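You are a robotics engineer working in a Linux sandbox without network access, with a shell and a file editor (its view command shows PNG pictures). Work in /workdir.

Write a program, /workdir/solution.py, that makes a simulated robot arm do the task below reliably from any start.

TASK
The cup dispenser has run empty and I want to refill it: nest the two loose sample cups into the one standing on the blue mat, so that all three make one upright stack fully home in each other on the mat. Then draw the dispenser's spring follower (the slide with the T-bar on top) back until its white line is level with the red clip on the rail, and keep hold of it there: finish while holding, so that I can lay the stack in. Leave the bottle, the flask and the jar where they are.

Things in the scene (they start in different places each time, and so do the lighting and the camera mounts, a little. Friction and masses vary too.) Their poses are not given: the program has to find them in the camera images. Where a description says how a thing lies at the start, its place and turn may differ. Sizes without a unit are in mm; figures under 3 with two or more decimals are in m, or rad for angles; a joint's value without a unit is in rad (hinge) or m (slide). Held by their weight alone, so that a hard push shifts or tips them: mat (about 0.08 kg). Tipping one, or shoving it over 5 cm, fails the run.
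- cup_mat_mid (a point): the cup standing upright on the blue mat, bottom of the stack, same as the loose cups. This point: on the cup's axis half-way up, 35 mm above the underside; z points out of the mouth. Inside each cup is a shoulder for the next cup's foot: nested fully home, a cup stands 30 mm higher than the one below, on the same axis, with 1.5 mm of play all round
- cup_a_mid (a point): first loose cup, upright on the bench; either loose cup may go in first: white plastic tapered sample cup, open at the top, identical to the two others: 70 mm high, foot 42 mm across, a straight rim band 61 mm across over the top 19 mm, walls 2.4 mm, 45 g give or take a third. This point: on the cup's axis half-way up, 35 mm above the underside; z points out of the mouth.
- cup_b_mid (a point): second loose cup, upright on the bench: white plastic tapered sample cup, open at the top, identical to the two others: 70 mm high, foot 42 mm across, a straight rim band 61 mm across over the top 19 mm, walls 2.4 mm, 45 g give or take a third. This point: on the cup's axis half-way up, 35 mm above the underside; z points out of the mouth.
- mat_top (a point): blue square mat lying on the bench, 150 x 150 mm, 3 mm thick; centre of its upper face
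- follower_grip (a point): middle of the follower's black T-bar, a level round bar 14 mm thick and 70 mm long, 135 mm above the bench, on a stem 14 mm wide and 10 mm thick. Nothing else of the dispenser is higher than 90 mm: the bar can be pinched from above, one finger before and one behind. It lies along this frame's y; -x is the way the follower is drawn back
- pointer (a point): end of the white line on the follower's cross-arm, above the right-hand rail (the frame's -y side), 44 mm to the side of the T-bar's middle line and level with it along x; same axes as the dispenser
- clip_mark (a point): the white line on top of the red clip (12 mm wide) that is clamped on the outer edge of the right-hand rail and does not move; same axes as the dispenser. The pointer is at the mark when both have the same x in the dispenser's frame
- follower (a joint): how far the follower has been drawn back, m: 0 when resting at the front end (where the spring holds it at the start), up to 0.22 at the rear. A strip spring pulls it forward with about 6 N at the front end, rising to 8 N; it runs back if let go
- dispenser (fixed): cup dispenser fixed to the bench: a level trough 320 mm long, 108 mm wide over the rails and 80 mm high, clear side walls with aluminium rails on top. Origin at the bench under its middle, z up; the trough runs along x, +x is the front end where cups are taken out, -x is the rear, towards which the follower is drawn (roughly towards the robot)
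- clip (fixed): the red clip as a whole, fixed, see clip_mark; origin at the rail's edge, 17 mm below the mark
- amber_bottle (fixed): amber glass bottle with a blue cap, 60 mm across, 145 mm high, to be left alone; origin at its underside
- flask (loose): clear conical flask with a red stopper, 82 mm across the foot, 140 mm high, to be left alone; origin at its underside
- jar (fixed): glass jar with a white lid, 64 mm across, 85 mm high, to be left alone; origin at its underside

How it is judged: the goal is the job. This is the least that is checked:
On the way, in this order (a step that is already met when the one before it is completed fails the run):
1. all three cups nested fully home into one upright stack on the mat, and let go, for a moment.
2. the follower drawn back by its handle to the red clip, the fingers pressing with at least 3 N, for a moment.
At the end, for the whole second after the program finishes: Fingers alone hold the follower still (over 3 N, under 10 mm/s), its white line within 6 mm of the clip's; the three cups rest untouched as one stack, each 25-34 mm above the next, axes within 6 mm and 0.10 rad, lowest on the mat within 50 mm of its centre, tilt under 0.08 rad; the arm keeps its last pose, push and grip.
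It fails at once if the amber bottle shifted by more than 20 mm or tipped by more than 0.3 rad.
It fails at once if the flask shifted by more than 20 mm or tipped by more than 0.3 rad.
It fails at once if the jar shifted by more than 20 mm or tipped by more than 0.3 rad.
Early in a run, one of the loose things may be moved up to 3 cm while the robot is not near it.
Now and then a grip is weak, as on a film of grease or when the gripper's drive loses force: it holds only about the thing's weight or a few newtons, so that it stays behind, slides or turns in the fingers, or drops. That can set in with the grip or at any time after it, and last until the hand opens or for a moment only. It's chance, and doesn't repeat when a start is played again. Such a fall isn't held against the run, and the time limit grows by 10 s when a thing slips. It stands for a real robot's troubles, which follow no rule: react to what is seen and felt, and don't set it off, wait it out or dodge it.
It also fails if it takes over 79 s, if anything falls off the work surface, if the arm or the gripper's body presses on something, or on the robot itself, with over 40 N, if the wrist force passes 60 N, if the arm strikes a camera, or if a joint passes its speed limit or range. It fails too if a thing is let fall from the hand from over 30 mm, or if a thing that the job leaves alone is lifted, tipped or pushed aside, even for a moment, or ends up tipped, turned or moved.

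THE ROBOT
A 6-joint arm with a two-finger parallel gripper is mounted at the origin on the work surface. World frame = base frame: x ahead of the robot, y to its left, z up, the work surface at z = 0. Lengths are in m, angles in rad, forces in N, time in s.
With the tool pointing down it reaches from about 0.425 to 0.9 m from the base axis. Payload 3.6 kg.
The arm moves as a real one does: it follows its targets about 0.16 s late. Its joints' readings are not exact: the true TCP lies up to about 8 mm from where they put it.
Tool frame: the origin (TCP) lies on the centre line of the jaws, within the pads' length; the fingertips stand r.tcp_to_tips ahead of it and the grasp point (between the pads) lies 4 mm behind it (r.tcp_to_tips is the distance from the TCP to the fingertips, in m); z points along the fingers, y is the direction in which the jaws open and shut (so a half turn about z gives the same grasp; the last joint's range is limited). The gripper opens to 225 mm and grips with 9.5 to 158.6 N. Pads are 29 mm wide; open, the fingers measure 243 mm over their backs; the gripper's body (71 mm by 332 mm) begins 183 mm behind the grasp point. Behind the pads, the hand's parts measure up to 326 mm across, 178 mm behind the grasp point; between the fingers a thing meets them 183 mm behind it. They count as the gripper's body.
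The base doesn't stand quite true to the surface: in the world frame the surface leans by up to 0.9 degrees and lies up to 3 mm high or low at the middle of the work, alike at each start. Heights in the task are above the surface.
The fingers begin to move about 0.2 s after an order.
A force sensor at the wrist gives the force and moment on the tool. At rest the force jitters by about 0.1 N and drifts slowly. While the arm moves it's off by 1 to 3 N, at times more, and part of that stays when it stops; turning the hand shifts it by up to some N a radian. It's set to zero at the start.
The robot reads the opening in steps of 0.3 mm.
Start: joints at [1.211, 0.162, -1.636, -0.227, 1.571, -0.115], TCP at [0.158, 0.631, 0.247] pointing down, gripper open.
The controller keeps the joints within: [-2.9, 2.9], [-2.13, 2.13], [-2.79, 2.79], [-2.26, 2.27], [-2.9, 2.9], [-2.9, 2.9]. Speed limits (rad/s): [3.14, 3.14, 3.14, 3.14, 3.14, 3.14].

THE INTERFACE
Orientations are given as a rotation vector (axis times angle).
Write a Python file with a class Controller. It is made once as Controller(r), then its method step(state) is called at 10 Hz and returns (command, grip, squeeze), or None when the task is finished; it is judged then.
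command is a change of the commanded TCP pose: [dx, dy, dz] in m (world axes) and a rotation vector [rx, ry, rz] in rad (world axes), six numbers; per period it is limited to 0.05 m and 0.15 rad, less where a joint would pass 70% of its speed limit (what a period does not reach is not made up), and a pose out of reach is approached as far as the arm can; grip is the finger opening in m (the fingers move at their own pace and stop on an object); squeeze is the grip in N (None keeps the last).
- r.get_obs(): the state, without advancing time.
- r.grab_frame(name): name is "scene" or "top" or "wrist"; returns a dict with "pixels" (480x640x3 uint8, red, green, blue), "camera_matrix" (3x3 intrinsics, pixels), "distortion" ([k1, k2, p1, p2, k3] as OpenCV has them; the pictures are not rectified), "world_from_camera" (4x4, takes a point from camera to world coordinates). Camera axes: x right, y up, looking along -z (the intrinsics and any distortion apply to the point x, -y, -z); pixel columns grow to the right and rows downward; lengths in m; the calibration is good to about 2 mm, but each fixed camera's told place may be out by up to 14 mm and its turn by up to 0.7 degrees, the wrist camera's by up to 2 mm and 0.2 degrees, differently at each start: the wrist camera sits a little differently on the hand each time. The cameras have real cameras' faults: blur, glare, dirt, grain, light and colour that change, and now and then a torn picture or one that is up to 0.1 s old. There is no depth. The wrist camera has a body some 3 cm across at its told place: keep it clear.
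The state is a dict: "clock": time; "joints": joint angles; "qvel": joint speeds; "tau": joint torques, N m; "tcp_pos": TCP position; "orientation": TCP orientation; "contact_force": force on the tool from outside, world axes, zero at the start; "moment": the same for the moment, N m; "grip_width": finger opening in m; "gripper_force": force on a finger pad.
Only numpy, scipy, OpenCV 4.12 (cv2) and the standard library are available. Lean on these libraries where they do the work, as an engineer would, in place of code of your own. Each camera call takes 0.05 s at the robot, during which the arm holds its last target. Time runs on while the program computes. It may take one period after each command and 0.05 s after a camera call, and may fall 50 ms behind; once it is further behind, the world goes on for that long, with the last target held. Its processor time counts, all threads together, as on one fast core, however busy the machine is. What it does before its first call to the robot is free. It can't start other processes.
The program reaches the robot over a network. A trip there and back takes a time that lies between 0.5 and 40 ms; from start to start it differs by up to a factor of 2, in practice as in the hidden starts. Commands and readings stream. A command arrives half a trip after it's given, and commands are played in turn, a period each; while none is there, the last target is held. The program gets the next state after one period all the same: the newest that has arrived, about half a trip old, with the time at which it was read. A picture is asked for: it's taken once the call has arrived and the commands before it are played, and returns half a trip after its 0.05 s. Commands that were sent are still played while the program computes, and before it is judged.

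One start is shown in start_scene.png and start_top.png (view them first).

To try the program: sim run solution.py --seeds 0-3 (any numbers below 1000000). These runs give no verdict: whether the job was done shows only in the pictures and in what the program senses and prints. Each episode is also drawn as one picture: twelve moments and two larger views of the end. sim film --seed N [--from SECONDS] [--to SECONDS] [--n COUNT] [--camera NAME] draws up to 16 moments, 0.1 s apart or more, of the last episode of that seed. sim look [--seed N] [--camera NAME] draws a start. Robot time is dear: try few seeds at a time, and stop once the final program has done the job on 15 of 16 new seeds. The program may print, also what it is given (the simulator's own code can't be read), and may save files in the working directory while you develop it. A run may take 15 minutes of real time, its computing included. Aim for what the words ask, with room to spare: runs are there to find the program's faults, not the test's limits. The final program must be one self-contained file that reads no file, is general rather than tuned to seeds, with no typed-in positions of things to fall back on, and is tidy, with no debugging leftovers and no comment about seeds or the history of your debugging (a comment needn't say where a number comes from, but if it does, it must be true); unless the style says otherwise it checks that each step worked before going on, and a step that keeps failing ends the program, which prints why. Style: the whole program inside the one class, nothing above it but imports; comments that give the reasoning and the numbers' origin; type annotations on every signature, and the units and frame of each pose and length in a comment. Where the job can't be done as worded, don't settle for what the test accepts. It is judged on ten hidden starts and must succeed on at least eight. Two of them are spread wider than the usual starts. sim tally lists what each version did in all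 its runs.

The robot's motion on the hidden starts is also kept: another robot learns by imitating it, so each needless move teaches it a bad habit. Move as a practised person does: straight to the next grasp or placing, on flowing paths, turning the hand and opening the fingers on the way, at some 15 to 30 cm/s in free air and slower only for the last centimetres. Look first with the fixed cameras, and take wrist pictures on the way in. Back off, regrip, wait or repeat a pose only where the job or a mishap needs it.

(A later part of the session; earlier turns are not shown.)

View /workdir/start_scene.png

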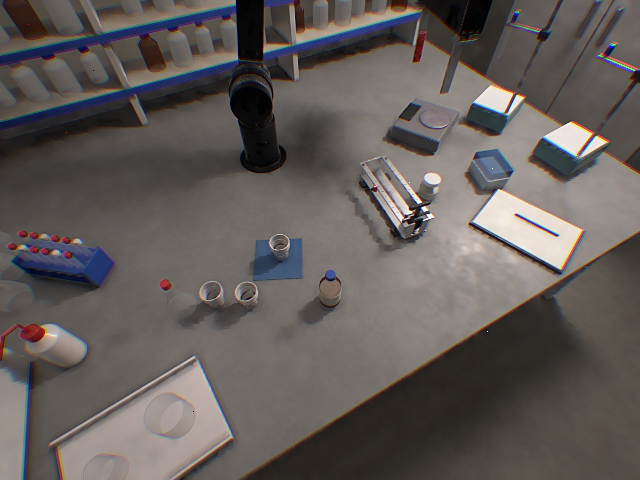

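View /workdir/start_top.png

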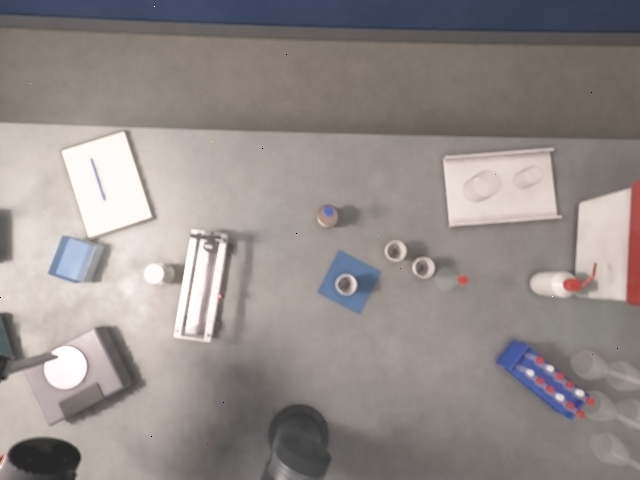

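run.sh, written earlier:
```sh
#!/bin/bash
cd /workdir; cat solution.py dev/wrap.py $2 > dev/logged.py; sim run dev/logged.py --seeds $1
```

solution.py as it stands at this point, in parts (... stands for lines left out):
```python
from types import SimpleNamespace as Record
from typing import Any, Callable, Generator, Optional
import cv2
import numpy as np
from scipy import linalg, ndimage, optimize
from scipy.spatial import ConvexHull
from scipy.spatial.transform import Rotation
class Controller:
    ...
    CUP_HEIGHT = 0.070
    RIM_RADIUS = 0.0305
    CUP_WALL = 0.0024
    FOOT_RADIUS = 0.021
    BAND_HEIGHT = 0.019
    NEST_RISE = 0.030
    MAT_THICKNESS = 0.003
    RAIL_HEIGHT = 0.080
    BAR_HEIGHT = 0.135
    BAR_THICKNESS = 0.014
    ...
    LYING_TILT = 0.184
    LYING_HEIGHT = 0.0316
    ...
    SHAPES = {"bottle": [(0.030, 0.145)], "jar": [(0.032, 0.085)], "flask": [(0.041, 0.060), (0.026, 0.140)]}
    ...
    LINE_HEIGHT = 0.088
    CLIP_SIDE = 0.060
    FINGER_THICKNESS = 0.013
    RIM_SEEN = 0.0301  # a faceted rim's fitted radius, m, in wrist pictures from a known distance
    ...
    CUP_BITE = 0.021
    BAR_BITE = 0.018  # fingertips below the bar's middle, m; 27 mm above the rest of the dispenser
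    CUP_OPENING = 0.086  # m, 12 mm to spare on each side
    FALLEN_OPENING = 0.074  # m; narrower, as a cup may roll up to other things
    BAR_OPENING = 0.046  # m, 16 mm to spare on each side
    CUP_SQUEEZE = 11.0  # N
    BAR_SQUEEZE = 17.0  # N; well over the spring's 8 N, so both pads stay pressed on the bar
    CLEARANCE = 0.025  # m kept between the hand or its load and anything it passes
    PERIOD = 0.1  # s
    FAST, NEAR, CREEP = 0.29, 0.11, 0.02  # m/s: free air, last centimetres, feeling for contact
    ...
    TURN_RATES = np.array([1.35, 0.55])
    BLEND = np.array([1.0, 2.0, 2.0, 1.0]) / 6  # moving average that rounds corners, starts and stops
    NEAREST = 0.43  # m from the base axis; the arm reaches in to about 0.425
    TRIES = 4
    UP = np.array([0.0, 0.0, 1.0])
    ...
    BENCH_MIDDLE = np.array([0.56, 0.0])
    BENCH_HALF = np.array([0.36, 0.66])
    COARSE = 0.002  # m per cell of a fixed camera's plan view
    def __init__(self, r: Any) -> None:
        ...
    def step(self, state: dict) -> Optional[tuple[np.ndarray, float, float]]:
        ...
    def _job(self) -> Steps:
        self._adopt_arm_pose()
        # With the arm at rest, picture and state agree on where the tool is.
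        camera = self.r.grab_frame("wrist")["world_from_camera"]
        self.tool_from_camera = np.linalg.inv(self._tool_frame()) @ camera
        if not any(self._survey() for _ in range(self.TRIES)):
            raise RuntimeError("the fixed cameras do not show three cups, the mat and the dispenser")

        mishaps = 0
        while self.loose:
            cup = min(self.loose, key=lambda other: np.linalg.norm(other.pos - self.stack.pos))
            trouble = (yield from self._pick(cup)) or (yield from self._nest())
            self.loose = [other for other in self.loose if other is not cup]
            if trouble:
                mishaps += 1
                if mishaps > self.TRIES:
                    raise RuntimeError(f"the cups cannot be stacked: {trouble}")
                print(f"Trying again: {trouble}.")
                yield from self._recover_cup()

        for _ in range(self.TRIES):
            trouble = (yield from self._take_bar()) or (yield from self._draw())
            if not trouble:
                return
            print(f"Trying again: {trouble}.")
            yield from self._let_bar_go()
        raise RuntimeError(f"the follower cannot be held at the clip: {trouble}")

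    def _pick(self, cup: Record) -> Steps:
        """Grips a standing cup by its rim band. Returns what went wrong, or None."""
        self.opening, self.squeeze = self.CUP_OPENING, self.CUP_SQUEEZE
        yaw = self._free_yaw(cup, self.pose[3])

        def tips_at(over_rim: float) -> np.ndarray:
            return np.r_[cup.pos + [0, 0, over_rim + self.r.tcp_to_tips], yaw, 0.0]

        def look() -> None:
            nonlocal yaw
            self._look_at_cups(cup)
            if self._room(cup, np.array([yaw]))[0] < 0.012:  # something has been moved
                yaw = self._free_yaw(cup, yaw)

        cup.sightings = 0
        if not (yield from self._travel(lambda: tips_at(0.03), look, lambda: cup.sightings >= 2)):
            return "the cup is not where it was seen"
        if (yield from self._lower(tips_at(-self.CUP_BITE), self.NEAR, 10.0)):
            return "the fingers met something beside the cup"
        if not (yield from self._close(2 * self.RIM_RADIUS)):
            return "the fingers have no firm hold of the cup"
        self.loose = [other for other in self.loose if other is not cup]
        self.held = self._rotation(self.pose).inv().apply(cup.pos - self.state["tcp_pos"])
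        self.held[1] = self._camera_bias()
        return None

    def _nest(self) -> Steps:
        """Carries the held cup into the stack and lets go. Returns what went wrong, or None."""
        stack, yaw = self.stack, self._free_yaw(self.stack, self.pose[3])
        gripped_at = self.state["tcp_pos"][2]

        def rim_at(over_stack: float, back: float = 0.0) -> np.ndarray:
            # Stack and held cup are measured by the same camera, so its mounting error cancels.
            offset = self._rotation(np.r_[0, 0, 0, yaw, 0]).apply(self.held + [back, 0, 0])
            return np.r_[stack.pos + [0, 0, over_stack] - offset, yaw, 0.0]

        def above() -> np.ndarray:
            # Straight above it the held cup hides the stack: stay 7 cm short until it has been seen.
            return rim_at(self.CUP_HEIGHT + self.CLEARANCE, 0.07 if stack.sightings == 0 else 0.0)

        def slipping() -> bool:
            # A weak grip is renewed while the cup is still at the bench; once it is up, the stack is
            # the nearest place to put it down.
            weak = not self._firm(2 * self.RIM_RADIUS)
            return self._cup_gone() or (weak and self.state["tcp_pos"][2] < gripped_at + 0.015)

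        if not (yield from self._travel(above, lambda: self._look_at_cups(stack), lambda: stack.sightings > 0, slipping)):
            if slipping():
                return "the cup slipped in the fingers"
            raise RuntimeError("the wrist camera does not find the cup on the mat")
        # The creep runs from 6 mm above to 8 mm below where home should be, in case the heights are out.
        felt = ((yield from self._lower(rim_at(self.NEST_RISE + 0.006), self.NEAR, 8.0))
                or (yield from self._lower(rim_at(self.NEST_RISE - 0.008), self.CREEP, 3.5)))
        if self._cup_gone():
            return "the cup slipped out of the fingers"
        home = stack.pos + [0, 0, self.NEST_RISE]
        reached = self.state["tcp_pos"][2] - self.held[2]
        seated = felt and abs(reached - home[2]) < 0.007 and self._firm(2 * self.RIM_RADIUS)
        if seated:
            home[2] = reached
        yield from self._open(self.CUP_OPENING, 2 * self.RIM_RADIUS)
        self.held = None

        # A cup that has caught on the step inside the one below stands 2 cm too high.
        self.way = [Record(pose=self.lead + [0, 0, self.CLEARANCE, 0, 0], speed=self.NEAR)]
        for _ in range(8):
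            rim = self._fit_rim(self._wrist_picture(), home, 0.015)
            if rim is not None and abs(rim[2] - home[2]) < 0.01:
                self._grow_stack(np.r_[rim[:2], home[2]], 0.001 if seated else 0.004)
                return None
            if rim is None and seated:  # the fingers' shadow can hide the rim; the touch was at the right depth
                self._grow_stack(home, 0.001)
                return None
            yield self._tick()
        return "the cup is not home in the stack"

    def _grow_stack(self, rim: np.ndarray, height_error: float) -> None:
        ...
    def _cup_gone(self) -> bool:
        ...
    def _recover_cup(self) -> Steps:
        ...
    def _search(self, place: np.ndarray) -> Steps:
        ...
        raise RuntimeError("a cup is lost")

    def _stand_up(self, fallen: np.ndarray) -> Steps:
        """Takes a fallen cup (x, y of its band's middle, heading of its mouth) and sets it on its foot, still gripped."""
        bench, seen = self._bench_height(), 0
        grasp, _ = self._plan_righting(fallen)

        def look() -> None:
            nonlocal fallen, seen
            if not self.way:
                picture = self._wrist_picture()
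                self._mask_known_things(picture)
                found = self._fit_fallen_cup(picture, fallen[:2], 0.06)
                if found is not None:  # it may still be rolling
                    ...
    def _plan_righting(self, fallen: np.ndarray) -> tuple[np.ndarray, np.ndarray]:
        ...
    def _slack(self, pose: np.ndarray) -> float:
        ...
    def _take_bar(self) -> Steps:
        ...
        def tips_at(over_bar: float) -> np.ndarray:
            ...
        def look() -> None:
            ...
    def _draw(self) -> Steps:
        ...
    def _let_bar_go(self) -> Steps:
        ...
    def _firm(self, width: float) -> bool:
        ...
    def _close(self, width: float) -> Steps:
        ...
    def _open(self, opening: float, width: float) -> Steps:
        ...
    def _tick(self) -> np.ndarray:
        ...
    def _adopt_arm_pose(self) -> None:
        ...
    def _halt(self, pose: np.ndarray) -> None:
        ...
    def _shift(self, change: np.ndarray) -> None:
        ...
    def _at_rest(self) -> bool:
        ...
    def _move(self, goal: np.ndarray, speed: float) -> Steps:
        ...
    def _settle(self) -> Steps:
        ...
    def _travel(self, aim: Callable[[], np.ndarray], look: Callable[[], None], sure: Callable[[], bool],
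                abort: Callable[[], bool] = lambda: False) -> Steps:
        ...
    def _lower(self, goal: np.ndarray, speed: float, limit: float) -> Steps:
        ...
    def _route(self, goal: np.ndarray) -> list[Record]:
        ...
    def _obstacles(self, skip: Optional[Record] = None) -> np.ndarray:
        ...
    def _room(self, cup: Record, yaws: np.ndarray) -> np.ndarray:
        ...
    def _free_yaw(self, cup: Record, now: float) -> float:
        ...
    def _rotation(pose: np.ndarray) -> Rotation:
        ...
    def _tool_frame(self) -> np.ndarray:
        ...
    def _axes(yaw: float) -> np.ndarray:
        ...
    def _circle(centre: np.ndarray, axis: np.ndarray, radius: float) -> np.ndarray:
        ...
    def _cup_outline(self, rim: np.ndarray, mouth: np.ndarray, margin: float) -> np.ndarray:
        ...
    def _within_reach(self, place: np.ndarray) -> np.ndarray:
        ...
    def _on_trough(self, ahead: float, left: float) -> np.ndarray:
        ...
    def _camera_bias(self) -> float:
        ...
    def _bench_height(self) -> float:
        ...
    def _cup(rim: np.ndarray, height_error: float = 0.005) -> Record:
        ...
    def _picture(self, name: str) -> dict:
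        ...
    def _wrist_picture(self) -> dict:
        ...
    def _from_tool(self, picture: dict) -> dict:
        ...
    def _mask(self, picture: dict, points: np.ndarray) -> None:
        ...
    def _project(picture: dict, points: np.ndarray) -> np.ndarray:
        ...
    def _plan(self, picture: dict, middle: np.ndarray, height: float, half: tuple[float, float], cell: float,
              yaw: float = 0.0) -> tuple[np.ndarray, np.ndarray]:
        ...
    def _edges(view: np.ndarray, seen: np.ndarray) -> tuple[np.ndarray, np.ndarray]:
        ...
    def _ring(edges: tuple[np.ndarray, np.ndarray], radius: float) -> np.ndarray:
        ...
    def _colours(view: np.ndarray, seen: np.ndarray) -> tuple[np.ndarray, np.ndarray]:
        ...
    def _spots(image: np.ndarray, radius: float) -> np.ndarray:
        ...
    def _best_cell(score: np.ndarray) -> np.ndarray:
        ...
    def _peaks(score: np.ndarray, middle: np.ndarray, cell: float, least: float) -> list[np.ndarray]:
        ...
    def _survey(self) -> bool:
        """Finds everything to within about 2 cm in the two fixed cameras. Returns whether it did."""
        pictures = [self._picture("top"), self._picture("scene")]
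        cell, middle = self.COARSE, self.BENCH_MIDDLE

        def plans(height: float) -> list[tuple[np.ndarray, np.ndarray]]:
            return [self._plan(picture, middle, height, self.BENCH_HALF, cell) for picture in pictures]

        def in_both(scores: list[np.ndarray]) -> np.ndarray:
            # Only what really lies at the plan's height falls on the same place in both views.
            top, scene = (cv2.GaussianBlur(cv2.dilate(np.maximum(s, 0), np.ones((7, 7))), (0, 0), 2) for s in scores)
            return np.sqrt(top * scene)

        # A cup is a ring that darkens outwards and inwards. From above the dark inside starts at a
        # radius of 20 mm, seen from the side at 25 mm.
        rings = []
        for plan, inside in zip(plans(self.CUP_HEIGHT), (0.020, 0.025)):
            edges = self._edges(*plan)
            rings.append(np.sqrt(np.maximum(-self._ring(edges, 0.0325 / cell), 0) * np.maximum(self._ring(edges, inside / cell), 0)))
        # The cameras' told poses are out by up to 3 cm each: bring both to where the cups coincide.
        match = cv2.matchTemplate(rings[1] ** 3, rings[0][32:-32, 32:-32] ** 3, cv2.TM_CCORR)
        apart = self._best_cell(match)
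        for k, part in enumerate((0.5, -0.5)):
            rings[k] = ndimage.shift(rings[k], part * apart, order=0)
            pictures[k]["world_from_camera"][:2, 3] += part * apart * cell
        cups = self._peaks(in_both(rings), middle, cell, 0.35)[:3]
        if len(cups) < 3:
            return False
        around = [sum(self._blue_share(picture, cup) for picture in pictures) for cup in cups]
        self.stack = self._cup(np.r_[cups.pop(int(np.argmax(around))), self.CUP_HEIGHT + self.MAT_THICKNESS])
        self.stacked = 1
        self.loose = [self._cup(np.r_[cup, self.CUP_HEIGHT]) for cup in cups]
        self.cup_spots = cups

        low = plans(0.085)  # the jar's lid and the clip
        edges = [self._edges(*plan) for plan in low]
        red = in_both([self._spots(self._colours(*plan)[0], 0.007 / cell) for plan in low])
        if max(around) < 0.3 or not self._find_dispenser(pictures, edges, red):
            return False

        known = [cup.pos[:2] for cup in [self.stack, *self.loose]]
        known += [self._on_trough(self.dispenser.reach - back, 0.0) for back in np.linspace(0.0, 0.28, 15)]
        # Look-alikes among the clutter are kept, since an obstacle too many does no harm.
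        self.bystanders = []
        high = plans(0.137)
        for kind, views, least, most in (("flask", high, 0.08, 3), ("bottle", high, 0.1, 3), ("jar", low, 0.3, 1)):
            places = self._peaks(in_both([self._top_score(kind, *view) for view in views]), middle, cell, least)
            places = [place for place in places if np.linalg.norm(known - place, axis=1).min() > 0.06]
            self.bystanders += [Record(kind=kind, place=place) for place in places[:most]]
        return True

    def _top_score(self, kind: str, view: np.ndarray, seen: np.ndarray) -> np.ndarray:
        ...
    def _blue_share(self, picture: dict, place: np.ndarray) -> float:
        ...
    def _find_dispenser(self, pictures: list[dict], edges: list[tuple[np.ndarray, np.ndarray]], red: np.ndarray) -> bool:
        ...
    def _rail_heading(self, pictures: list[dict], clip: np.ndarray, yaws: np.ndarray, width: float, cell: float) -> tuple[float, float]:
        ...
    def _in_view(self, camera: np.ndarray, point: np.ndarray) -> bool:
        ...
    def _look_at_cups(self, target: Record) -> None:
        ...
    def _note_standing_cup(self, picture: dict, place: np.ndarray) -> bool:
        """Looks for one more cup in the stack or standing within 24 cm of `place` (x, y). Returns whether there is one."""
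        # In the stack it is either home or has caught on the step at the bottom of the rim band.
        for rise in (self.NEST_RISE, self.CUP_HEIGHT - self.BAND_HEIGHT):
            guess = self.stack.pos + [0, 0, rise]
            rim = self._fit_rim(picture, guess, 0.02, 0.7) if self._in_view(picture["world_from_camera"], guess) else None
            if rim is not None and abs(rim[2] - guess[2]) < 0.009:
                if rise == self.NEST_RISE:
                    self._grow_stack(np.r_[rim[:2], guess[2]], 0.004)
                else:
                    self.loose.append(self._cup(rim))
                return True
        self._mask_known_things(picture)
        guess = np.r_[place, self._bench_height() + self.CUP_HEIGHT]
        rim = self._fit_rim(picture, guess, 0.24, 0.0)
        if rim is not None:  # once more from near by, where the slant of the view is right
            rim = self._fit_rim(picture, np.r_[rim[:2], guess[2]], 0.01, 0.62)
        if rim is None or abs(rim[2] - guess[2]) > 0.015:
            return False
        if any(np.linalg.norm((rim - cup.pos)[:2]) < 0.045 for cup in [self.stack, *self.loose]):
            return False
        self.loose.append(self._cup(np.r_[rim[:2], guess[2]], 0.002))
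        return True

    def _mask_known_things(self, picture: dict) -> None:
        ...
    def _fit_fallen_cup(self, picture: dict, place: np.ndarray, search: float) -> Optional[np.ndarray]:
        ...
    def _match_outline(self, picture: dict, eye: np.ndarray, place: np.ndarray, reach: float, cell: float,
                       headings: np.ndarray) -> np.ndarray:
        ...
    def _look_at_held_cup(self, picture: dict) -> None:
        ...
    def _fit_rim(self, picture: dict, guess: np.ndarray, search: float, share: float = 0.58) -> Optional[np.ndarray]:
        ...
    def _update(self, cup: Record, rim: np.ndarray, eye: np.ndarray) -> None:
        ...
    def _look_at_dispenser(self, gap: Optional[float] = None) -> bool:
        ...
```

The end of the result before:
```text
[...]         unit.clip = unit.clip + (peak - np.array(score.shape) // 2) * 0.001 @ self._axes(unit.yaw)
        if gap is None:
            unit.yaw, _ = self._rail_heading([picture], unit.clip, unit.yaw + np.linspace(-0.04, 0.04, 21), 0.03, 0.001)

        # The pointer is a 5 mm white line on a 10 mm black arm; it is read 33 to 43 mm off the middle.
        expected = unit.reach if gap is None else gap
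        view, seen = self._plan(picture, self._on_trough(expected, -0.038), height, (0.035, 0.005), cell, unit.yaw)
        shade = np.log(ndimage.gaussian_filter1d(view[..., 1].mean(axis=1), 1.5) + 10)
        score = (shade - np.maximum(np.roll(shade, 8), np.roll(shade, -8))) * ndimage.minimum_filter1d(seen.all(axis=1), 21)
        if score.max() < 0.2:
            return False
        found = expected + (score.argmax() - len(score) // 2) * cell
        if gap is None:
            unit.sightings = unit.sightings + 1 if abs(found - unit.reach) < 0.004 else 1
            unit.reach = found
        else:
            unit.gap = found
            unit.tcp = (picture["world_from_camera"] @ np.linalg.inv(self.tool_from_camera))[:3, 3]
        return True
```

```bash
cd /workdir && sim tally; ls -t data | head -20; cat dev/run.sh dev/log.py dev/brief.py dev/wrap.py
```

```text
version 1, dev/grab.py: 12 runs, on seeds 0-11; peak wrist force 0 N, highest fall 0 mm, largest shift of a thing to be left alone 0 mm
version 2, dev/fly.py: 2 runs, on seeds 0,5; peak wrist force 6 N, highest fall 0 mm, largest shift of a thing to be left alone 0 mm
version 3, dev/logged.py: 1 runs, on seeds 0; peak wrist force 5 N, highest fall 0 mm, largest shift of a thing to be left alone 0 mm
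version 4, dev/logged.py: 1 runs, on seeds 0; peak wrist force 26 N, highest fall 0 mm, largest shift of a thing to be left alone 0 mm
version 5, dev/logged.py: 4 runs, on seeds 1-4; peak wrist force 32 N, highest fall 0 mm, largest shift of a thing to be left alone 0 mm
version 6, dev/logged.py: 8 runs, on seeds 5-12; peak wrist force 25 N, highest fall 0 mm, largest shift of a thing to be left alone 0 mm
version 7, dev/logged.py: 1 runs, on seeds 5; peak wrist force 23 N, highest fall 0 mm, largest shift of a thing to be left alone 0 mm
version 8, dev/logged.py: 4 runs, on seeds 6-9; peak wrist force 24 N, highest fall 60 mm, largest shift of a thing to be left alone 0 mm
version 9, dev/logged.py: 3 runs, on seeds 9-11; peak wrist force 27 N, highest fall 30 mm, largest shift of a thing to be left alone 0 mm
version 10, dev/logged.py: 4 runs, on seeds 9-10,13-14; peak wrist force 25 N, highest fall 40 mm, largest shift of a thing to be left alone 0 mm
version 11, dev/logged.py: 1 runs, on seeds 14; peak wrist force 24 N, highest fall 38 mm, largest shift of a thing to be left alone 0 mm
version 12, dev/logged.py: 8 runs, on seeds 15-22; peak wrist force 27 N, highest fall 2 mm, largest shift of a thing to be left alone 0 mm
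The program as it stands hasn't run.
r45906.pkl
r49131.pkl
r49728.pkl
r49211.pkl
r48259.pkl
r46467.pkl
r49322.pkl
r47138.pkl
r48967.pkl
r49372.pkl
r47504.pkl
r49698.pkl
r46214.pkl
r00001.pkl
r49145.pkl
r49331.pkl
r45051.pkl
r46979.pkl
r47516.pkl
r45556.pkl
#!/bin/bash
cd /workdir; cat solution.py dev/wrap.py $2 > dev/logged.py; sim run dev/logged.py --seeds $1
from util import *
import sys
def read(tag):
    fh=open(f'/workdir/data/r{tag}.pkl','rb');L=[]
    while 1:
        try:L.append(pickle.load(fh))
        except Exception:return L
        if L[-1]['k']=='frame' and L[-1]['f']['pixels'].ndim<3:L[-1]['f']['pixels']=cv2.imdecode(L[-1]['f']['pixels'],1)
if __name__=='__main__':
    a=float(sys.argv[2]) if len(sys.argv)>2 else 0;b=float(sys.argv[3]) if len(sys.argv)>3 else 999
    for e in read(sys.argv[1]):
        if not a<=e['t']<=b:continue
        if e['k']=='msg':print('        ',e['m'])
        if e['k']=='st' and len(sys.argv)<5:
            s=e['st'];print('%.2f %-12s'%(e['t'],e['ph']),'%.0f %.0f %.1f %.2f'%(*s['tcp_pos']*1e3,e['pose'][3]),'cz%.1f'%(e['pose'][2]*1e3),'F %.1f %.1f %.1f'%tuple(s['contact_force']),'w%.1f g%.1f'%(s['grip_width']*1e3,s['gripper_force']),'cpu%.0f'%(e['cpu']*1e3))
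from log import *
for tag in sys.argv[1:]:
    L=read(tag);print('==',tag);ph=None;last=None
    S=[e for e in L if e['k']=='st']
    import itertools
    for ph,g in itertools.groupby(S,lambda e:e['ph']):
        g=list(g);F=np.array([e['st']['contact_force'] for e in g]);s=g[-1]['st']
        print('%5.1f %-22s n%-3d'%(g[0]['t'],ph,len(g)),'end %.0f %.0f %.1f y%.2f'%(*s['tcp_pos']*1e3,g[-1]['pose'][3]),'zmax %.0f'%max(e['st']['tcp_pos'][2]*1e3 for e in g),'Fmax %.0f'%np.linalg.norm(F,axis=1).max(),'w%.1f g%.1f-%.1f'%(s['grip_width']*1e3,min(e['st']['gripper_force'] for e in g),s['gripper_force']))
    print([e['m'] for e in L if e['k']=='msg'][-1])

import pickle as _pk, time as _t, os as _os
_Base=Controller
class Controller(_Base):
    def __init__(s,r):
        class P:
            tcp_to_tips=r.tcp_to_tips
            get_obs=staticmethod(r.get_obs)
            def grab_frame(p,n):
                f=r.grab_frame(n)
                if n=='top' and s.fh is None:
                    s.tag='%05d'%(f['world_from_camera'][0,3]*1e5)
                    s.fh=open('/workdir/data/r%s.pkl'%s.tag,'wb');print('tag',s.tag)
                s.rec('frame',name=n,f=dict(f,pixels=cv2.imencode('.jpg',f['pixels'],[1,96])[1]));return f
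        s.fh=None;s.buf=[]
        _Base.__init__(s,P())
    def rec(s,k,**d):
        s.buf.append(dict(d,k=k,t=s.state['clock']))
        if s.fh:
            for b in s.buf:_pk.dump(b,s.fh)
            s.buf=[];s.fh.flush()
    def step(s,st):
        t=_t.process_time()
        try: o=_Base.step(s,st)
        except Exception:
            import traceback;print(traceback.format_exc());return None
        ch=[];g=s.job
        while g is not None and hasattr(g,'gi_code'): ch.append(g.gi_code.co_name);g=g.gi_yieldfrom
        s.rec('st',st=st,pose=s.pose.copy(),op=s.opening,ph='/'.join(c[1:] for c in ch[1:]),cpu=_t.process_time()-t)
        return o
    def _survey(s):
        o=_Base._survey(s)
        if o: s.rec('msg',m='survey stack %s loose %s disp %s by %s'%(s.stack.pos.round(3),[c.pos.round(3) for c in s.loose],s.dispenser,[(t.kind,t.place.round(3)) for t in s.bystanders]))
        return o
    def _fit_rim(s,p,g,*a):
        o=_Base._fit_rim(s,p,g,*a);s.rec('msg',m='rim %s -> %s'%((g*1e3).round(1),None if o is None else (o*1e3).round(1)));return o
    def _look_at_dispenser(s,*a,**k):
        o=_Base._look_at_dispenser(s,*a,**k);s.rec('msg',m='disp %s %s'%(o,s.dispenser));return o
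    def _fit_fallen_cup(s,*a):
        o=_Base._fit_fallen_cup(s,*a);s.rec('msg',m='fallen %s %s'%(o,getattr(s,'dbg',0)));return o
    def _plan_righting(s,*a):
        o=_Base._plan_righting(s,*a);s.rec('msg',m='plan %s %s slack %.3f %.3f'%(o[0].round(3),o[1].round(3),s._slack(o[0]),s._slack(o[1])));return o
```

```bash
cd /workdir/dev && cat > slips.py <<'E'
from log import *
import glob,os
fs=sorted(glob.glob('/workdir/data/r4*.pkl'),key=os.path.getmtime)
for f in fs:
    tag=f[-9:-4]
    S=[e for e in read(tag) if e['k']=='st']
    for i in range(1,len(S)-12):
        if S[i]['ph'].startswith('nest') and S[i-1]['ph'].startswith('pick'):
            print(tag,'%.1f'%S[i]['t'],' '.join('%.1f/%.1f'%(e['st']['grip_width']*1e3,e['st']['gripper_force']) for e in S[i-1:i+9]), 'z',' '.join('%.0f'%(e['st']['tcp_pos'][2]*1e3) for e in S[i:i+6]))
E
python3 slips.py
```

```text
48313 5.5 65.8/0.0 60.1/15.0 60.1/15.0 60.1/15.0 60.1/15.0 60.1/15.0 60.1/15.0 60.1/15.0 60.1/15.0 60.1/15.0 z 57 57 57 58 74 87
48313 12.1 65.8/0.0 60.6/15.0 60.6/15.0 60.6/15.0 60.6/15.0 60.6/15.0 60.6/15.0 60.6/15.0 60.6/15.0 60.6/15.0 z 59 59 59 64 75 89
48593 6.1 65.8/0.0 60.6/15.0 60.6/15.0 60.6/15.0 60.6/15.0 60.6/15.0 60.6/15.0 60.6/15.0 60.6/15.0 60.6/15.0 z 59 59 59 61 79 94
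48593 12.3 65.8/0.0 61.5/15.0 61.5/15.0 61.5/15.0 61.5/15.0 61.5/15.0 61.5/15.0 61.5/15.0 61.5/15.0 61.5/15.0 z 58 58 58 62 73 92
45826 5.2 66.9/0.0 61.5/15.0 61.5/15.0 61.5/15.0 61.5/15.0 61.5/15.0 61.5/15.0 61.5/15.0 61.5/15.0 61.5/15.0 z 57 57 57 58 71 99
45826 11.3 66.9/0.0 59.8/15.0 59.8/15.0 59.8/15.0 59.8/15.0 59.8/15.0 59.8/15.0 59.8/15.0 59.8/15.0 59.8/15.0 z 55 55 55 57 75 89
47383 5.6 65.8/0.0 60.1/15.0 60.1/15.0 60.1/15.0 60.1/15.0 60.1/15.0 60.1/15.0 60.1/15.0 60.1/15.0 60.1/15.0 z 57 57 57 60 74 103
47383 11.7 65.8/0.0 61.5/15.0 61.5/15.0 61.5/15.0 61.5/15.0 61.5/15.0 61.5/15.0 61.5/15.0 61.5/15.0 61.5/15.0 z 56 56 56 59 71 95
45556 5.3 66.9/0.0 60.6/15.0 60.6/15.0 60.6/15.0 60.6/15.0 60.6/15.0 60.6/15.0 60.6/15.0 60.6/15.0 60.6/15.0 z 58 58 58 60 79 89
45556 12.3 66.9/0.0 61.5/15.0 61.5/15.0 61.5/15.0 61.5/15.0 61.5/15.0 61.5/15.0 61.5/15.0 61.5/15.0 61.5/15.0 z 56 56 56 60 71 86
47516 5.2 65.8/0.0 61.8/11.0 61.8/11.0 61.8/11.0 61.8/11.0 61.8/11.0 61.8/11.0 61.8/11.0 61.8/11.0 61.8/11.0 z 57 57 57 63 76 96
47516 11.0 65.8/0.0 61.5/11.0 61.5/11.0 59.5/3.3 59.5/2.6 59.2/2.5 38.6/0.0 2.9/0.0 0.6/0.0 7.7/0.0 z 59 59 59 63 74 93
46979 5.4 65.8/0.0 59.8/11.0 59.8/11.0 59.8/11.0 59.8/11.0 59.8/11.0 59.8/11.0 59.8/11.0 59.8/11.0 59.8/11.0 z 56 56 56 58 74 86
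46979 12.2 65.8/0.0 61.5/11.0 61.5/11.0 61.5/11.0 61.5/11.0 61.5/11.0 61.5/11.0 61.5/11.0 61.5/11.0 61.5/11.0 z 56 56 56 61 72 88
45051 5.1 65.8/0.0 59.5/11.0 59.5/11.0 59.5/11.0 59.5/11.0 59.5/11.0 59.5/11.0 59.5/11.0 59.5/11.0 59.5/11.0 z 58 58 58 60 77 89
45051 9.7 65.8/0.0 61.2/11.0 61.2/11.0 61.2/11.0 61.2/11.0 61.2/11.0 61.2/11.0 61.2/11.0 61.2/11.0 61.2/11.0 z 56 56 56 60 71 87
45051 16.2 65.8/0.0 61.5/11.0 61.5/11.0 61.5/11.0 61.5/11.0 61.5/11.0 61.5/11.0 61.5/11.0 61.5/11.0 61.5/11.0 z 58 58 58 63 74 86
49331 5.4 65.8/0.0 60.9/11.0 60.9/11.0 60.9/11.0 60.9/11.0 60.9/11.0 60.9/11.0 60.9/11.0 60.9/11.0 60.9/11.0 z 57 57 57 59 77 91
49331 10.1 65.8/0.0 59.8/11.0 59.8/11.0 59.8/10.8 59.8/11.0 59.8/11.0 59.8/11.0 59.8/11.0 59.8/11.0 59.8/11.0 z 51 51 51 53 65 87
49331 18.8 65.8/0.0 61.8/11.0 61.8/11.0 61.8/11.0 61.8/11.0 61.8/11.0 61.8/11.0 61.8/11.0 61.8/11.0 61.8/11.0 z 58 58 58 61 72 90
49145 5.8 65.8/0.0 61.5/11.0 61.5/11.0 61.5/11.0 61.5/11.0 61.5/11.0 61.5/11.0 61.5/11.0 61.5/11.0 64.4/0.0 z 59 59 58 62 76 98
49145 13.1 65.8/0.0 61.2/11.0 61.2/11.0 61.2/11.0 61.2/11.0 61.2/11.0 61.2/11.0 61.2/11.0 61.2/11.0 61.2/11.0 z 60 60 60 62 72 95
49145 19.0 65.8/0.0 61.5/11.0 61.5/11.0 61.5/11.0 61.5/11.0 61.5/11.0 59.5/9.6 59.5/8.8 59.5/8.8 59.5/8.8 z 57 57 57 59 80 93
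46214 5.5 65.8/0.0 60.9/11.0 60.9/11.0 60.9/11.0 60.9/11.0 60.9/11.0 60.9/11.0 60.9/11.0 60.9/11.0 60.9/11.0 z 57 57 57 62 73 89
46214 28.1 65.8/0.3 61.8/11.0 61.8/11.0 61.8/11.0 61.8/11.0 61.8/11.0 61.8/11.0 61.8/11.0 61.8/11.0 61.8/11.0 z 59 59 59 63 80 91
49698 5.7 65.8/0.0 60.1/11.0 59.5/5.4 59.5/2.9 59.5/2.9 66.6/0.0 79.5/0.0 85.2/0.0 85.8/0.0 86.1/0.0 z 56 56 56 56 55 55
49698 8.7 65.8/0.0 59.5/11.0 59.5/11.0 59.5/11.0 59.5/11.0 59.5/11.0 59.5/11.0 59.5/11.0 59.5/11.0 59.5/11.0 z 57 57 57 61 71 84
49698 26.7 65.8/0.0 61.8/11.0 61.8/11.0 61.8/11.0 61.8/11.0 61.8/11.0 61.8/11.0 61.8/11.0 61.8/11.0 61.8/11.0 z 58 58 58 61 72 86
49698 33.3 65.8/0.2 61.8/11.0 61.8/11.0 61.8/11.0 61.8/11.0 61.8/11.0 61.8/11.0 61.8/11.0 61.8/11.0 61.8/11.0 z 54 54 54 59 69 82
47504 5.5 66.9/0.0 61.2/11.0 61.2/11.0 61.2/11.0 61.2/11.0 61.2/11.0 61.2/11.0 61.2/11.0 61.2/11.0 61.2/11.0 z 59 59 59 61 80 97
47504 27.6 66.9/0.0 60.9/11.0 60.9/11.0 60.9/11.0 60.9/11.0 60.9/11.0 60.9/11.0 60.9/11.0 60.9/11.0 60.9/11.0 z 56 56 56 57 69 96
47504 33.5 66.9/0.0 60.1/11.0 60.1/11.0 60.1/11.0 60.1/11.0 60.1/11.0 60.1/11.0 60.1/11.0 60.1/11.0 60.1/11.0 z 58 58 58 60 79 96
49372 5.5 65.8/0.0 59.8/11.0 59.8/11.0 59.8/11.0 59.8/11.0 59.8/11.0 59.8/11.0 59.8/11.0 59.8/11.0 59.8/11.0 z 57 57 57 61 72 88
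49372 23.0 65.8/0.0 61.8/11.0 61.8/11.0 61.8/11.0 61.8/11.0 61.8/11.0 61.8/11.0 61.8/11.0 61.8/11.0 61.8/11.0 z 56 56 56 61 73 89
49372 28.8 65.8/0.0 60.1/11.0 60.1/11.0 60.1/11.0 60.1/11.0 60.1/11.0 60.1/11.0 60.1/11.0 60.1/11.0 60.1/11.0 z 58 58 58 60 72 94
48967 5.3 66.9/0.0 60.9/11.0 60.9/11.0 60.9/11.0 60.9/11.0 60.9/11.0 60.9/11.0 60.9/11.0 60.9/11.0 60.9/11.0 z 56 56 56 57 69 93
48967 23.3 66.9/0.0 61.8/11.0 61.8/11.0 61.8/11.0 61.8/11.0 61.8/11.0 61.8/11.0 61.8/11.0 61.8/11.0 61.8/11.0 z 55 55 55 56 68 91
48967 29.9 66.9/0.0 60.6/11.0 60.6/11.0 60.6/11.0 60.6/11.0 60.6/11.0 60.6/11.0 60.6/11.0 60.6/11.0 60.6/11.0 z 56 56 56 60 69 83
47138 5.7 65.8/0.0 61.2/11.0 61.2/11.0 61.2/11.0 61.2/11.0 61.2/11.0 61.2/11.0 61.2/11.0 61.2/11.0 61.2/11.0 z 58 58 58 59 76 87
47138 13.0 65.8/0.3 60.9/11.0 60.9/11.0 60.9/11.0 60.9/11.0 60.9/11.0 60.9/11.0 60.9/11.0 60.9/11.0 60.9/11.0 z 56 56 56 58 67 84
49322 5.5 65.8/0.0 60.6/11.0 60.6/11.0 60.6/11.0 60.6/11.0 60.6/11.0 60.6/11.0 60.6/11.0 60.6/11.0 60.6/11.0 z 59 59 59 63 74 90
49322 12.2 65.8/0.0 59.8/11.0 59.8/11.0 59.8/11.0 59.8/11.0 59.8/11.0 59.8/11.0 59.8/11.0 59.8/11.0 59.8/11.0 z 55 55 55 60 69 80
46467 5.7 65.8/0.0 59.5/11.0 59.2/11.5 59.2/11.0 59.2/11.0 59.2/11.0 59.2/11.0 59.2/11.0 59.2/11.0 59.2/11.0 z 59 59 59 60 80 95
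46467 11.7 65.8/0.0 61.8/11.0 61.8/11.0 61.8/11.0 61.8/11.0 61.8/11.0 61.8/11.0 61.8/11.0 61.8/11.0 61.8/11.0 z 57 57 57 58 76 90
48259 5.6 65.8/0.0 60.1/11.0 60.1/11.0 59.5/1.4 59.5/1.3 59.5/1.3 66.6/0.0 79.5/0.0 85.2/0.0 85.8/0.0 z 59 59 58 60 63 66
48259 9.9 65.8/0.0 61.2/11.0 61.2/11.0 61.2/11.0 61.2/11.0 61.2/11.0 61.2/11.0 61.2/11.0 61.2/11.0 61.2/11.0 z 56 56 56 58 73 82
48259 16.2 65.8/0.0 59.8/11.0 59.8/11.0 59.5/4.6 59.5/4.5 59.5/4.5 66.6/0.0 79.5/0.0 85.2/0.0 85.8/0.0 z 59 59 59 60 64 67
48259 19.3 65.8/0.0 59.5/11.0 59.5/11.0 59.5/1.4 59.5/0.7 59.5/0.7 66.6/0.0 79.5/0.0 85.2/0.0 85.8/0.0 z 58 58 58 59 63 66
48259 22.5 65.8/0.0 59.5/11.0 59.5/11.0 59.5/11.0 59.5/11.0 59.5/11.0 59.5/11.0 59.5/11.0 59.5/11.0 59.5/11.0 z 58 58 58 62 74 92
49211 5.5 65.8/0.0 61.2/11.0 61.2/11.0 61.2/11.0 61.2/11.0 61.2/11.0 61.2/11.0 61.2/11.0 61.2/11.0 61.2/11.0 z 59 59 58 60 72 95
49211 11.6 65.8/0.0 61.8/11.0 61.8/11.0 61.8/11.0 61.8/11.0 61.8/11.0 61.8/11.0 61.8/11.0 61.8/11.0 61.8/11.0 z 55 55 55 57 68 88
49728 5.5 65.8/0.0 61.8/11.0 61.8/11.0 61.8/11.0 61.8/11.0 61.8/11.0 61.8/11.0 61.8/11.0 61.8/11.0 61.8/11.0 z 56 56 56 61 71 85
49728 12.0 65.8/0.0 61.2/11.0 61.2/11.0 61.2/11.0 61.2/11.0 61.2/11.0 61.2/11.0 61.2/11.0 61.2/11.0 61.2/11.0 z 57 57 57 60 78 88
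49131 5.7 65.8/0.0 61.8/11.0 61.8/11.0 59.5/0.8 59.5/0.7 59.5/0.7 66.9/0.0 79.5/0.0 85.2/0.0 85.8/0.0 z 57 57 57 59 64 66
49131 8.9 65.8/0.0 59.5/11.0 59.5/11.0 59.5/11.0 59.5/11.0 59.5/11.0 59.5/11.0 59.5/11.0 59.5/11.0 59.5/11.0 z 55 55 55 60 71 87
49131 17.1 65.8/0.0 61.5/11.0 61.5/11.0 61.5/11.0 61.5/11.0 61.5/11.0 61.5/11.0 61.5/11.0 61.5/11.0 61.5/11.0 z 60 60 60 61 72 97
45906 5.5 65.8/0.0 60.3/11.0 60.3/11.0 60.3/11.0 60.3/11.0 60.3/11.0 60.3/11.0 60.3/11.0 60.3/11.0 60.3/11.0 z 56 56 56 58 71 96
45906 12.2 65.8/0.0 59.8/11.0 59.8/11.0 59.8/11.0 59.8/11.0 59.8/11.0 59.8/11.0 59.8/11.0 59.8/11.0 59.8/11.0 z 58 58 58 60 72 97
```

```bash
cd /workdir/dev && cat > order.py <<'E'
from log import *
import glob,os,re
fs=sorted(glob.glob('/workdir/data/r4*.pkl'),key=os.path.getmtime)
for f in fs:
    L=read(f[-9:-4]);m=[e['m'] for e in L if e['k']=='msg' and e['m'].startswith('survey')][0]
    v=[np.array([float(x) for x in re.split('[ ,]+',a.strip())])[:2] for a in re.findall(r'\[([-\d., ]+)\]',m)[:3]]
    S,A,B=v;n=np.linalg.norm;s=np.array([.158,.631])
    if n(A-S)>n(B-S):A,B=B,A
    print(f[-9:-4],S,A,B,'dAS %.2f dBS %.2f dAB %.2f'%(n(A-S),n(B-S),n(A-B)),'near-first %.2f far-first %.2f'%(n(s-A)+n(A-S)+2*n(B-S),n(s-B)+n(B-S)+2*n(A-S)))
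E
python3 order.py; python3 log.py 48259 3.5 10 m; python3 brief.py 49131 45906; cat drop.py ed.py
```

```text
48313 [ 0.472 -0.012] [ 0.534 -0.234] [ 0.446 -0.298] dAS 0.23 dBS 0.29 dAB 0.11 near-first 1.75 far-first 1.72
48593 [ 0.488 -0.174] [ 0.57  -0.338] [ 0.528 -0.424] dAS 0.18 dBS 0.25 dAB 0.10 near-first 1.74 far-first 1.74
45826 [ 0.454 -0.096] [ 0.572 -0.178] [ 0.42 -0.28] dAS 0.14 dBS 0.19 dAB 0.18 near-first 1.43 far-first 1.42
47383 [ 0.44  -0.138] [ 0.512 -0.254] [ 0.528 -0.388] dAS 0.14 dBS 0.27 dAB 0.13 near-first 1.62 far-first 1.62
45556 [ 0.426 -0.088] [ 0.646 -0.178] [ 0.472 -0.372] dAS 0.24 dBS 0.29 dAB 0.26 near-first 1.76 far-first 1.81
47516 [ 0.526 -0.058] [ 0.52  -0.192] [ 0.618 -0.28 ] dAS 0.13 dBS 0.24 dAB 0.13 near-first 1.51 far-first 1.53
46979 [ 0.542 -0.012] [ 0.552 -0.234] [ 0.406 -0.348] dAS 0.22 dBS 0.36 dAB 0.19 near-first 1.90 far-first 1.82
45051 [ 0.536 -0.018] [ 0.48  -0.188] [ 0.56 -0.42] dAS 0.18 dBS 0.40 dAB 0.25 near-first 1.86 far-first 1.89
49331 [ 0.566 -0.082] [ 0.544 -0.242] [ 0.618 -0.326] dAS 0.16 dBS 0.25 dAB 0.11 near-first 1.61 far-first 1.63
49145 [ 0.418 -0.248] [ 0.608 -0.314] [ 0.57  -0.412] dAS 0.20 dBS 0.22 dAB 0.11 near-first 1.70 far-first 1.75
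46214 [ 0.448 -0.07 ] [ 0.554 -0.236] [ 0.654 -0.244] dAS 0.20 dBS 0.27 dAB 0.10 near-first 1.69 far-first 1.67
49698 [ 0.564 -0.076] [ 0.532 -0.366] [ 0.394 -0.326] dAS 0.29 dBS 0.30 dAB 0.14 near-first 1.96 far-first 1.87
47504 [ 0.47  -0.236] [ 0.622 -0.286] [ 0.538 -0.404] dAS 0.16 dBS 0.18 dAB 0.14 near-first 1.55 far-first 1.60
49372 [ 0.556 -0.082] [ 0.518 -0.278] [ 0.4   -0.222] dAS 0.20 dBS 0.21 dAB 0.13 near-first 1.60 far-first 1.50
48967 [ 0.482 -0.044] [ 0.514 -0.206] [ 0.348 -0.24 ] dAS 0.17 dBS 0.24 dAB 0.17 near-first 1.55 far-first 1.46
47138 [ 0.63 -0.04] [ 0.57  -0.326] [ 0.378 -0.268] dAS 0.29 dBS 0.34 dAB 0.20 near-first 2.01 far-first 1.85
49322 [ 0.62  -0.068] [ 0.554 -0.272] [ 0.304 -0.326] dAS 0.21 dBS 0.41 dAB 0.26 near-first 2.02 far-first 1.80
46467 [ 0.668 -0.136] [ 0.636 -0.298] [ 0.512 -0.242] dAS 0.17 dBS 0.19 dAB 0.14 near-first 1.59 far-first 1.46
48259 [ 0.576 -0.058] [ 0.64  -0.272] [ 0.408 -0.216] dAS 0.22 dBS 0.23 dAB 0.24 near-first 1.71 far-first 1.56
49211 [ 0.588 -0.222] [ 0.472 -0.36 ] [ 0.374 -0.29 ] dAS 0.18 dBS 0.22 dAB 0.12 near-first 1.67 far-first 1.53
49728 [ 0.418 -0.036] [ 0.458 -0.276] [ 0.626 -0.31 ] dAS 0.24 dBS 0.34 dAB 0.17 near-first 1.89 far-first 1.88
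49131 [ 0.424 -0.036] [ 0.566 -0.264] [ 0.618 -0.342] dAS 0.27 dBS 0.36 dAB 0.09 near-first 1.98 far-first 1.98
45906 [ 0.484 -0.12 ] [ 0.574 -0.272] [ 0.522 -0.344] dAS 0.18 dBS 0.23 dAB 0.09 near-first 1.63 far-first 1.62
         rim [563.7 -59.4  71.2] -> [564.7 -58.3  74.8]
         rim [ 640. -272.   70.] -> [ 646.7 -275.2   70.4]
         rim [564.  -58.5  72.7] -> [564.9 -57.6  73.8]
         rim [ 646.8 -275.3   70.3] -> [ 647.6 -276.2   69.2]
         rim [564.4 -57.9  73.4] -> [565.7 -58.6  75.2]
         rim [ 647.3 -276.    69.4] -> [ 647.5 -274.9   72.8]
         rim [-0.4 -0.  12.1] -> [-0.2 -0.3 13.3]
         rim [ 647.4 -275.1   70.7] -> [ 643.8 -272.    72.6]
         rim [ 643.8 -272.    70.7] -> [ 643.7 -272.    72.6]
         rim [564.8 -58.   73.7] -> [565.2 -57.6  74.6]
         rim [ 408. -216.   70.] -> [ 393.7 -218.    67.8]
         rim [565.1 -57.8  74.3] -> [565.2 -57.6  74.7]
         rim [ 394.  -218.    68.6] -> [ 393.4 -217.9   66.2]
         rim [-0.6 -0.2 11.8] -> [-0.4 -0.2 11.2]
== 49131
  0.0 pick/travel            n38  end 557 -254 161.0 y-0.34 zmax 246 Fmax 4 w86.1 g0.0-0.0
  4.5 pick/lower             n5   end 563 -263 98.4 y-0.34 zmax 152 Fmax 5 w86.1 g0.0-0.0
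  5.0 pick/close             n7   end 562 -263 57.4 y-0.34 zmax 88 Fmax 1 w65.8 g0.0-0.0
  5.7 nest/travel            n2   end 562 -263 57.3 y-0.34 zmax 57 Fmax 2 w61.8 g11.0-11.0
  6.0 recover_cup/open       n4   end 560 -262 66.4 y-0.34 zmax 66 Fmax 2 w66.9 g0.0-0.0
  6.4 recover_cup/move       n4   end 561 -262 76.9 y-0.34 zmax 77 Fmax 2 w86.1 g0.0-0.0
  6.8 recover_cup/search/settle n5   end 562 -262 118.6 y-0.34 zmax 119 Fmax 2 w86.1 g0.0-0.0
  7.3 pick/travel            n2   end 561 -262 118.8 y-0.34 zmax 119 Fmax 0 w86.1 g0.0-0.0
  7.6 pick/lower             n5   end 563 -262 95.2 y-0.34 zmax 120 Fmax 3 w86.1 g0.0-0.0
  8.2 pick/close             n7   end 562 -262 55.3 y-0.34 zmax 84 Fmax 1 w65.8 g0.0-0.0
  8.9 nest/travel            n22  end 440 -69 165.9 y-0.34 zmax 221 Fmax 7 w59.5 g11.0-11.0
 11.6 nest/lower             n14  end 419 -37 86.9 y-0.34 zmax 162 Fmax 2 w59.5 g11.0-11.0
 13.0 nest/open              n4   end 418 -37 83.0 y-0.34 zmax 85 Fmax 24 w66.6 g0.0-0.0
 13.4 pick/travel            n21  end 637 -337 153.4 y0.81 zmax 184 Fmax 4 w86.1 g0.0-0.0
 15.8 pick/lower             n5   end 637 -340 100.2 y0.81 zmax 147 Fmax 3 w86.1 g0.0-0.0
 16.4 pick/close             n7   end 636 -340 59.9 y0.81 zmax 89 Fmax 1 w65.8 g0.0-0.0
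 17.1 nest/travel            n25  end 448 -75 193.2 y0.81 zmax 231 Fmax 11 w61.5 g11.0-11.0
 20.1 nest/lower             n12  end 420 -34 119.4 y0.81 zmax 189 Fmax 2 w61.5 g11.0-11.0
 21.4 nest/open              n4   end 417 -33 114.8 y0.81 zmax 118 Fmax 24 w68.9 g0.0-0.0
 21.8 take_bar/travel        n28  end 649 227 178.9 y-1.81 zmax 181 Fmax 3 w46.0 g0.0-0.0
 24.9 take_bar/lower         n5   end 639 232 165.4 y-1.81 zmax 177 Fmax 2 w46.0 g0.0-0.0
 25.5 take_bar/close         n7   end 638 231 123.5 y-1.81 zmax 158 Fmax 2 w26.0 g0.0-0.0
 26.2 draw                   n19  end 493 267 121.6 y-1.81 zmax 123 Fmax 26 w13.7 g13.9-17.0
 28.2                        n1   end 493 267 121.6 y-1.81 zmax 122 Fmax 13 w13.7 g17.0-17.0
disp True namespace(clip=array([0.47817755, 0.20819278]), yaw=-0.24182290649414062, sightings=4, reach=np.float64(0.15250000000000002), gap=np.float64(0.0), tcp=array([0.49253583, 0.26663532, 0.12157676]))
== 45906
  0.0 pick/travel            n38  end 561 -243 112.6 y0.76 zmax 246 Fmax 3 w86.1 g0.0-0.0
  4.2 pick/lower             n5   end 575 -259 97.7 y0.76 zmax 111 Fmax 3 w86.1 g0.0-0.0
  4.8 pick/close             n7   end 573 -254 55.7 y0.76 zmax 86 Fmax 1 w65.8 g0.0-0.0
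  5.5 nest/travel            n11  end 518 -155 155.0 y0.76 zmax 155 Fmax 7 w60.3 g11.0-11.0
  6.9 nest/lower             n13  end 492 -113 87.5 y0.76 zmax 155 Fmax 2 w60.3 g11.0-11.0
  8.2 nest/open              n4   end 490 -113 83.8 y0.76 zmax 87 Fmax 21 w67.8 g0.0-0.0
  8.6 pick/travel            n20  end 530 -343 144.5 y0.97 zmax 169 Fmax 4 w86.1 g0.0-0.0
 10.9 pick/lower             n5   end 532 -339 96.7 y0.97 zmax 136 Fmax 1 w86.1 g0.0-0.0
 11.5 pick/close             n7   end 532 -339 57.5 y0.97 zmax 86 Fmax 1 w65.8 g0.0-0.0
 12.2 nest/travel            n13  end 502 -161 183.3 y0.97 zmax 183 Fmax 6 w59.8 g11.0-11.0
 13.8 nest/lower             n12  end 493 -112 120.3 y0.97 zmax 183 Fmax 3 w59.8 g11.0-11.0
 15.0 nest/open              n4   end 492 -112 116.4 y0.97 zmax 119 Fmax 23 w67.2 g0.0-0.0
 15.4 take_bar/travel        n25  end 657 175 181.6 y-1.48 zmax 182 Fmax 3 w46.0 g0.0-0.0
 18.2 take_bar/lower         n5   end 669 196 168.1 y-1.47 zmax 181 Fmax 3 w46.0 g0.0-0.0
 18.8 take_bar/close         n7   end 666 196 123.9 y-1.47 zmax 157 Fmax 1 w26.0 g0.0-0.0
 19.5 draw                   n20  end 511 181 122.1 y-1.47 zmax 124 Fmax 25 w13.7 g13.8-17.0
 21.6                        n1   end 511 181 122.1 y-1.47 zmax 122 Fmax 13 w13.7 g17.0-17.0
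disp True namespace(clip=array([0.51700857, 0.12079069]), yaw=0.1017225188612938, sightings=3, reach=np.float64(0.158), gap=np.float64(0.0), tcp=array([0.51102529, 0.18056967, 0.12205679]))

_B2=Controller
class Controller(_B2):
    """forces one drop of the first cup so that it hits the base cup"""
    dropped=0
    def step(s,st):
        o=_B2.step(s,st)
        if o is None: return o
        if s.held is not None and s.dropped==0 and st['tcp_pos'][2]>0.1:
            if np.linalg.norm(st['tcp_pos'][:2]-s.stack.pos[:2])<0.125: s.dropped=1
        if 0<s.dropped<3:
            s.dropped+=1;return o[0],0.066,o[2]
        return o
s=open('/workdir/solution.py').read()
def rep(a,b):
    global s
    assert s.count(a)>=1,a
    s=s.replace(a,b)
def block(a,b,new):
    global s
    i=s.index(a);j=s.index(b,i);s=s[:i]+new+s[j:]
def save(): open('/workdir/solution.py','w').write(s)
```

```bash
cd /workdir/dev && cat > e1.py <<'E'
from ed import *
rep('''            cup = min(self.loose, key=lambda other: np.linalg.norm(other.pos - self.stack.pos))
            trouble = (yield from self._pick(cup)) or (yield from self._nest())
''','''            cup = self.loose[0]
            trouble = (yield from self._pick(cup)) or (yield from self._nest(cup))
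''')
rep('''        self.loose = [self._cup(np.r_[cup, self.CUP_HEIGHT]) for cup in cups]
''','''        # The nearer cup goes first, so that the other need not be carried over it.
        cups.sort(key=lambda cup: np.linalg.norm(cup - self.stack.pos[:2]))
        self.loose = [self._cup(np.r_[cup, self.CUP_HEIGHT]) for cup in cups]
''')
rep("self.loose.append(self._cup(rim))","self.loose.insert(0, self._cup(rim))")
rep("self.loose.append(self._cup(np.r_[rim[:2], guess[2]], 0.002))","self.loose.insert(0, self._cup(np.r_[rim[:2], guess[2]], 0.002))")
block('''        def tips_at(over_rim: float)''','''        def look() -> None:
            nonlocal yaw''','')
block('''        if not (yield from self._travel(lambda: tips_at(0.03), look''','''        def rim_at(''','''        if not (yield from self._travel(lambda: self._over_cup(cup, 0.03, yaw), look, lambda: cup.sightings >= 2)):
            return "the cup is not where it was seen"
        return (yield from self._grip_cup(cup, yaw))

    def _over_cup(self, cup: Record, height: float, yaw: float) -> np.ndarray:
        """The pose on a cup's axis with the fingertips `height` m above its rim."""
        return np.r_[cup.pos + [0, 0, height + self.r.tcp_to_tips], yaw, 0.0]

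    def _grip_cup(self, cup: Record, yaw: float) -> Steps:
        """Lowers the open fingers around a cup and closes them. Returns what went wrong, or None."""
        if (yield from self._lower(self._over_cup(cup, -self.CUP_BITE, yaw), self.NEAR, 10.0)):
            return "the fingers met something beside the cup"
        if not (yield from self._close(2 * self.RIM_RADIUS)):
            return "the fingers have no firm hold of the cup"
        self.loose = [other for other in self.loose if other is not cup]
        self.held = self._rotation(self.pose).inv().apply(cup.pos - self.state["tcp_pos"])
        self.held[1] = self._camera_bias()
        return None

    def _regrip_cup(self, cup: Record, grasp: np.ndarray) -> Steps:
        """Sets a weakly held cup back down at the pose `grasp` and grips it anew. Returns what went wrong, or None."""
        print("The grip on the cup has weakened: gripping again.")
        self._halt(self.pose)
        yield from self._lower(grasp, self.NEAR, 8.0)
        yield from self._settle()
        if self._cup_gone():
            return "the cup slipped out of the fingers"
        yield from self._open(self.CUP_OPENING, 2 * self.RIM_RADIUS)
        self.held = None
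        picture = self._wrist_picture()
        rim = self._fit_rim(picture, cup.pos, 0.012)
        if rim is None or abs(rim[2] - cup.pos[2]) > 0.008:
            return "the cup does not stand between the fingers"
        # It stands on the bench as before, so the line of sight to that height gives its place.
        eye = picture["world_from_camera"][:3, 3]
        cup.pos = eye + (rim - eye) * (cup.pos - eye)[2] / (rim - eye)[2]
        return (yield from self._grip_cup(cup, grasp[3]))

    def _nest(self, cup: Record) -> Steps:
        """Carries the held cup into the stack and lets go. Returns what went wrong, or None."""
        stack, yaw = self.stack, self._free_yaw(self.stack, self.pose[3])
        grasp = self.lead.copy()

''')
block('''            # A weak grip is renewed while''','''        # The creep runs from''','''            # A weak grip is renewed while the cup is still at the bench; once it is up, the stack is
            # the nearest place to put it down.
            weak = not self._firm(2 * self.RIM_RADIUS)
            return self._cup_gone() or (weak and self.state["tcp_pos"][2] < grasp[2] + 0.02)

        regrips = 0
        while not (yield from self._travel(above, lambda: self._look_at_cups(stack), lambda: stack.sightings > 0, slipping)):
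            if not slipping():
                raise RuntimeError("the wrist camera does not find the cup on the mat")
            if regrips == self.TRIES:
                raise RuntimeError("the grip on the cup keeps weakening")
            regrips += 1
            trouble = "the cup slipped out of the fingers" if self._cup_gone() else (yield from self._regrip_cup(cup, grasp))
            if trouble:
                return trouble
            grasp = self.lead.copy()
''')
save()
E
python3 e1.py; cat > weak.py <<'E'

_B2=Controller
class Controller(_B2):
    """feigns weak grips in the reported pad force: first cup just after lift, bar mid-draw; and one lost bar"""
    n=0;fake=None
    def step(s,st):
        st=dict(st)
        if s.n==0 and s.held is not None and st['tcp_pos'][2]>s.stack.pos[2]-0.004: s.n=1;s.fake=True
        if s.n==1 and not s.fake and s.squeeze>15 and st['gripper_force']>5 and (st['tcp_pos'][:2]-s.dispenser.clip)@s._axes(s.dispenser.yaw)[0]<0.09: s.n=2;s.fake=True
        if s.fake and s.opening>0: s.fake=False
        if s.fake: st['gripper_force']=2.0
        return _B2.step(s,st)
E
./run.sh 23-24 dev/weak.py
```

```text
seed 23: ran (26.71 s, 0.12 s of it while the program computed)
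  peaks (forces smoothed over 0.04 s; joint_speed as a share of its limit): {'wrist_N': 22.41, 'joint_speed': 0.55}
  printed:
    tag 48111
    The grip on the cup has weakened: gripping again.
    The grip on the bar has weakened: gripping again.
    Done: the cups are stacked and the follower is held at the clip.
seed 24: ran (28.03 s, 0.12 s of it while the program computed)
  peaks (forces smoothed over 0.04 s; joint_speed as a share of its limit): {'wrist_N': 24.67, 'joint_speed': 0.48}
  printed:
    tag 47804
    The grip on the cup has weakened: gripping again.
    The grip on the cup has weakened: gripping again.
    The grip on the bar has weakened: gripping again.
    Done: the cups are stacked and the follower is held at the clip.
seed 23 drawn, picture: /workdir/pics/film_51_23.png
seed 24 drawn, picture: /workdir/pics/film_51_24.png
2 run
```

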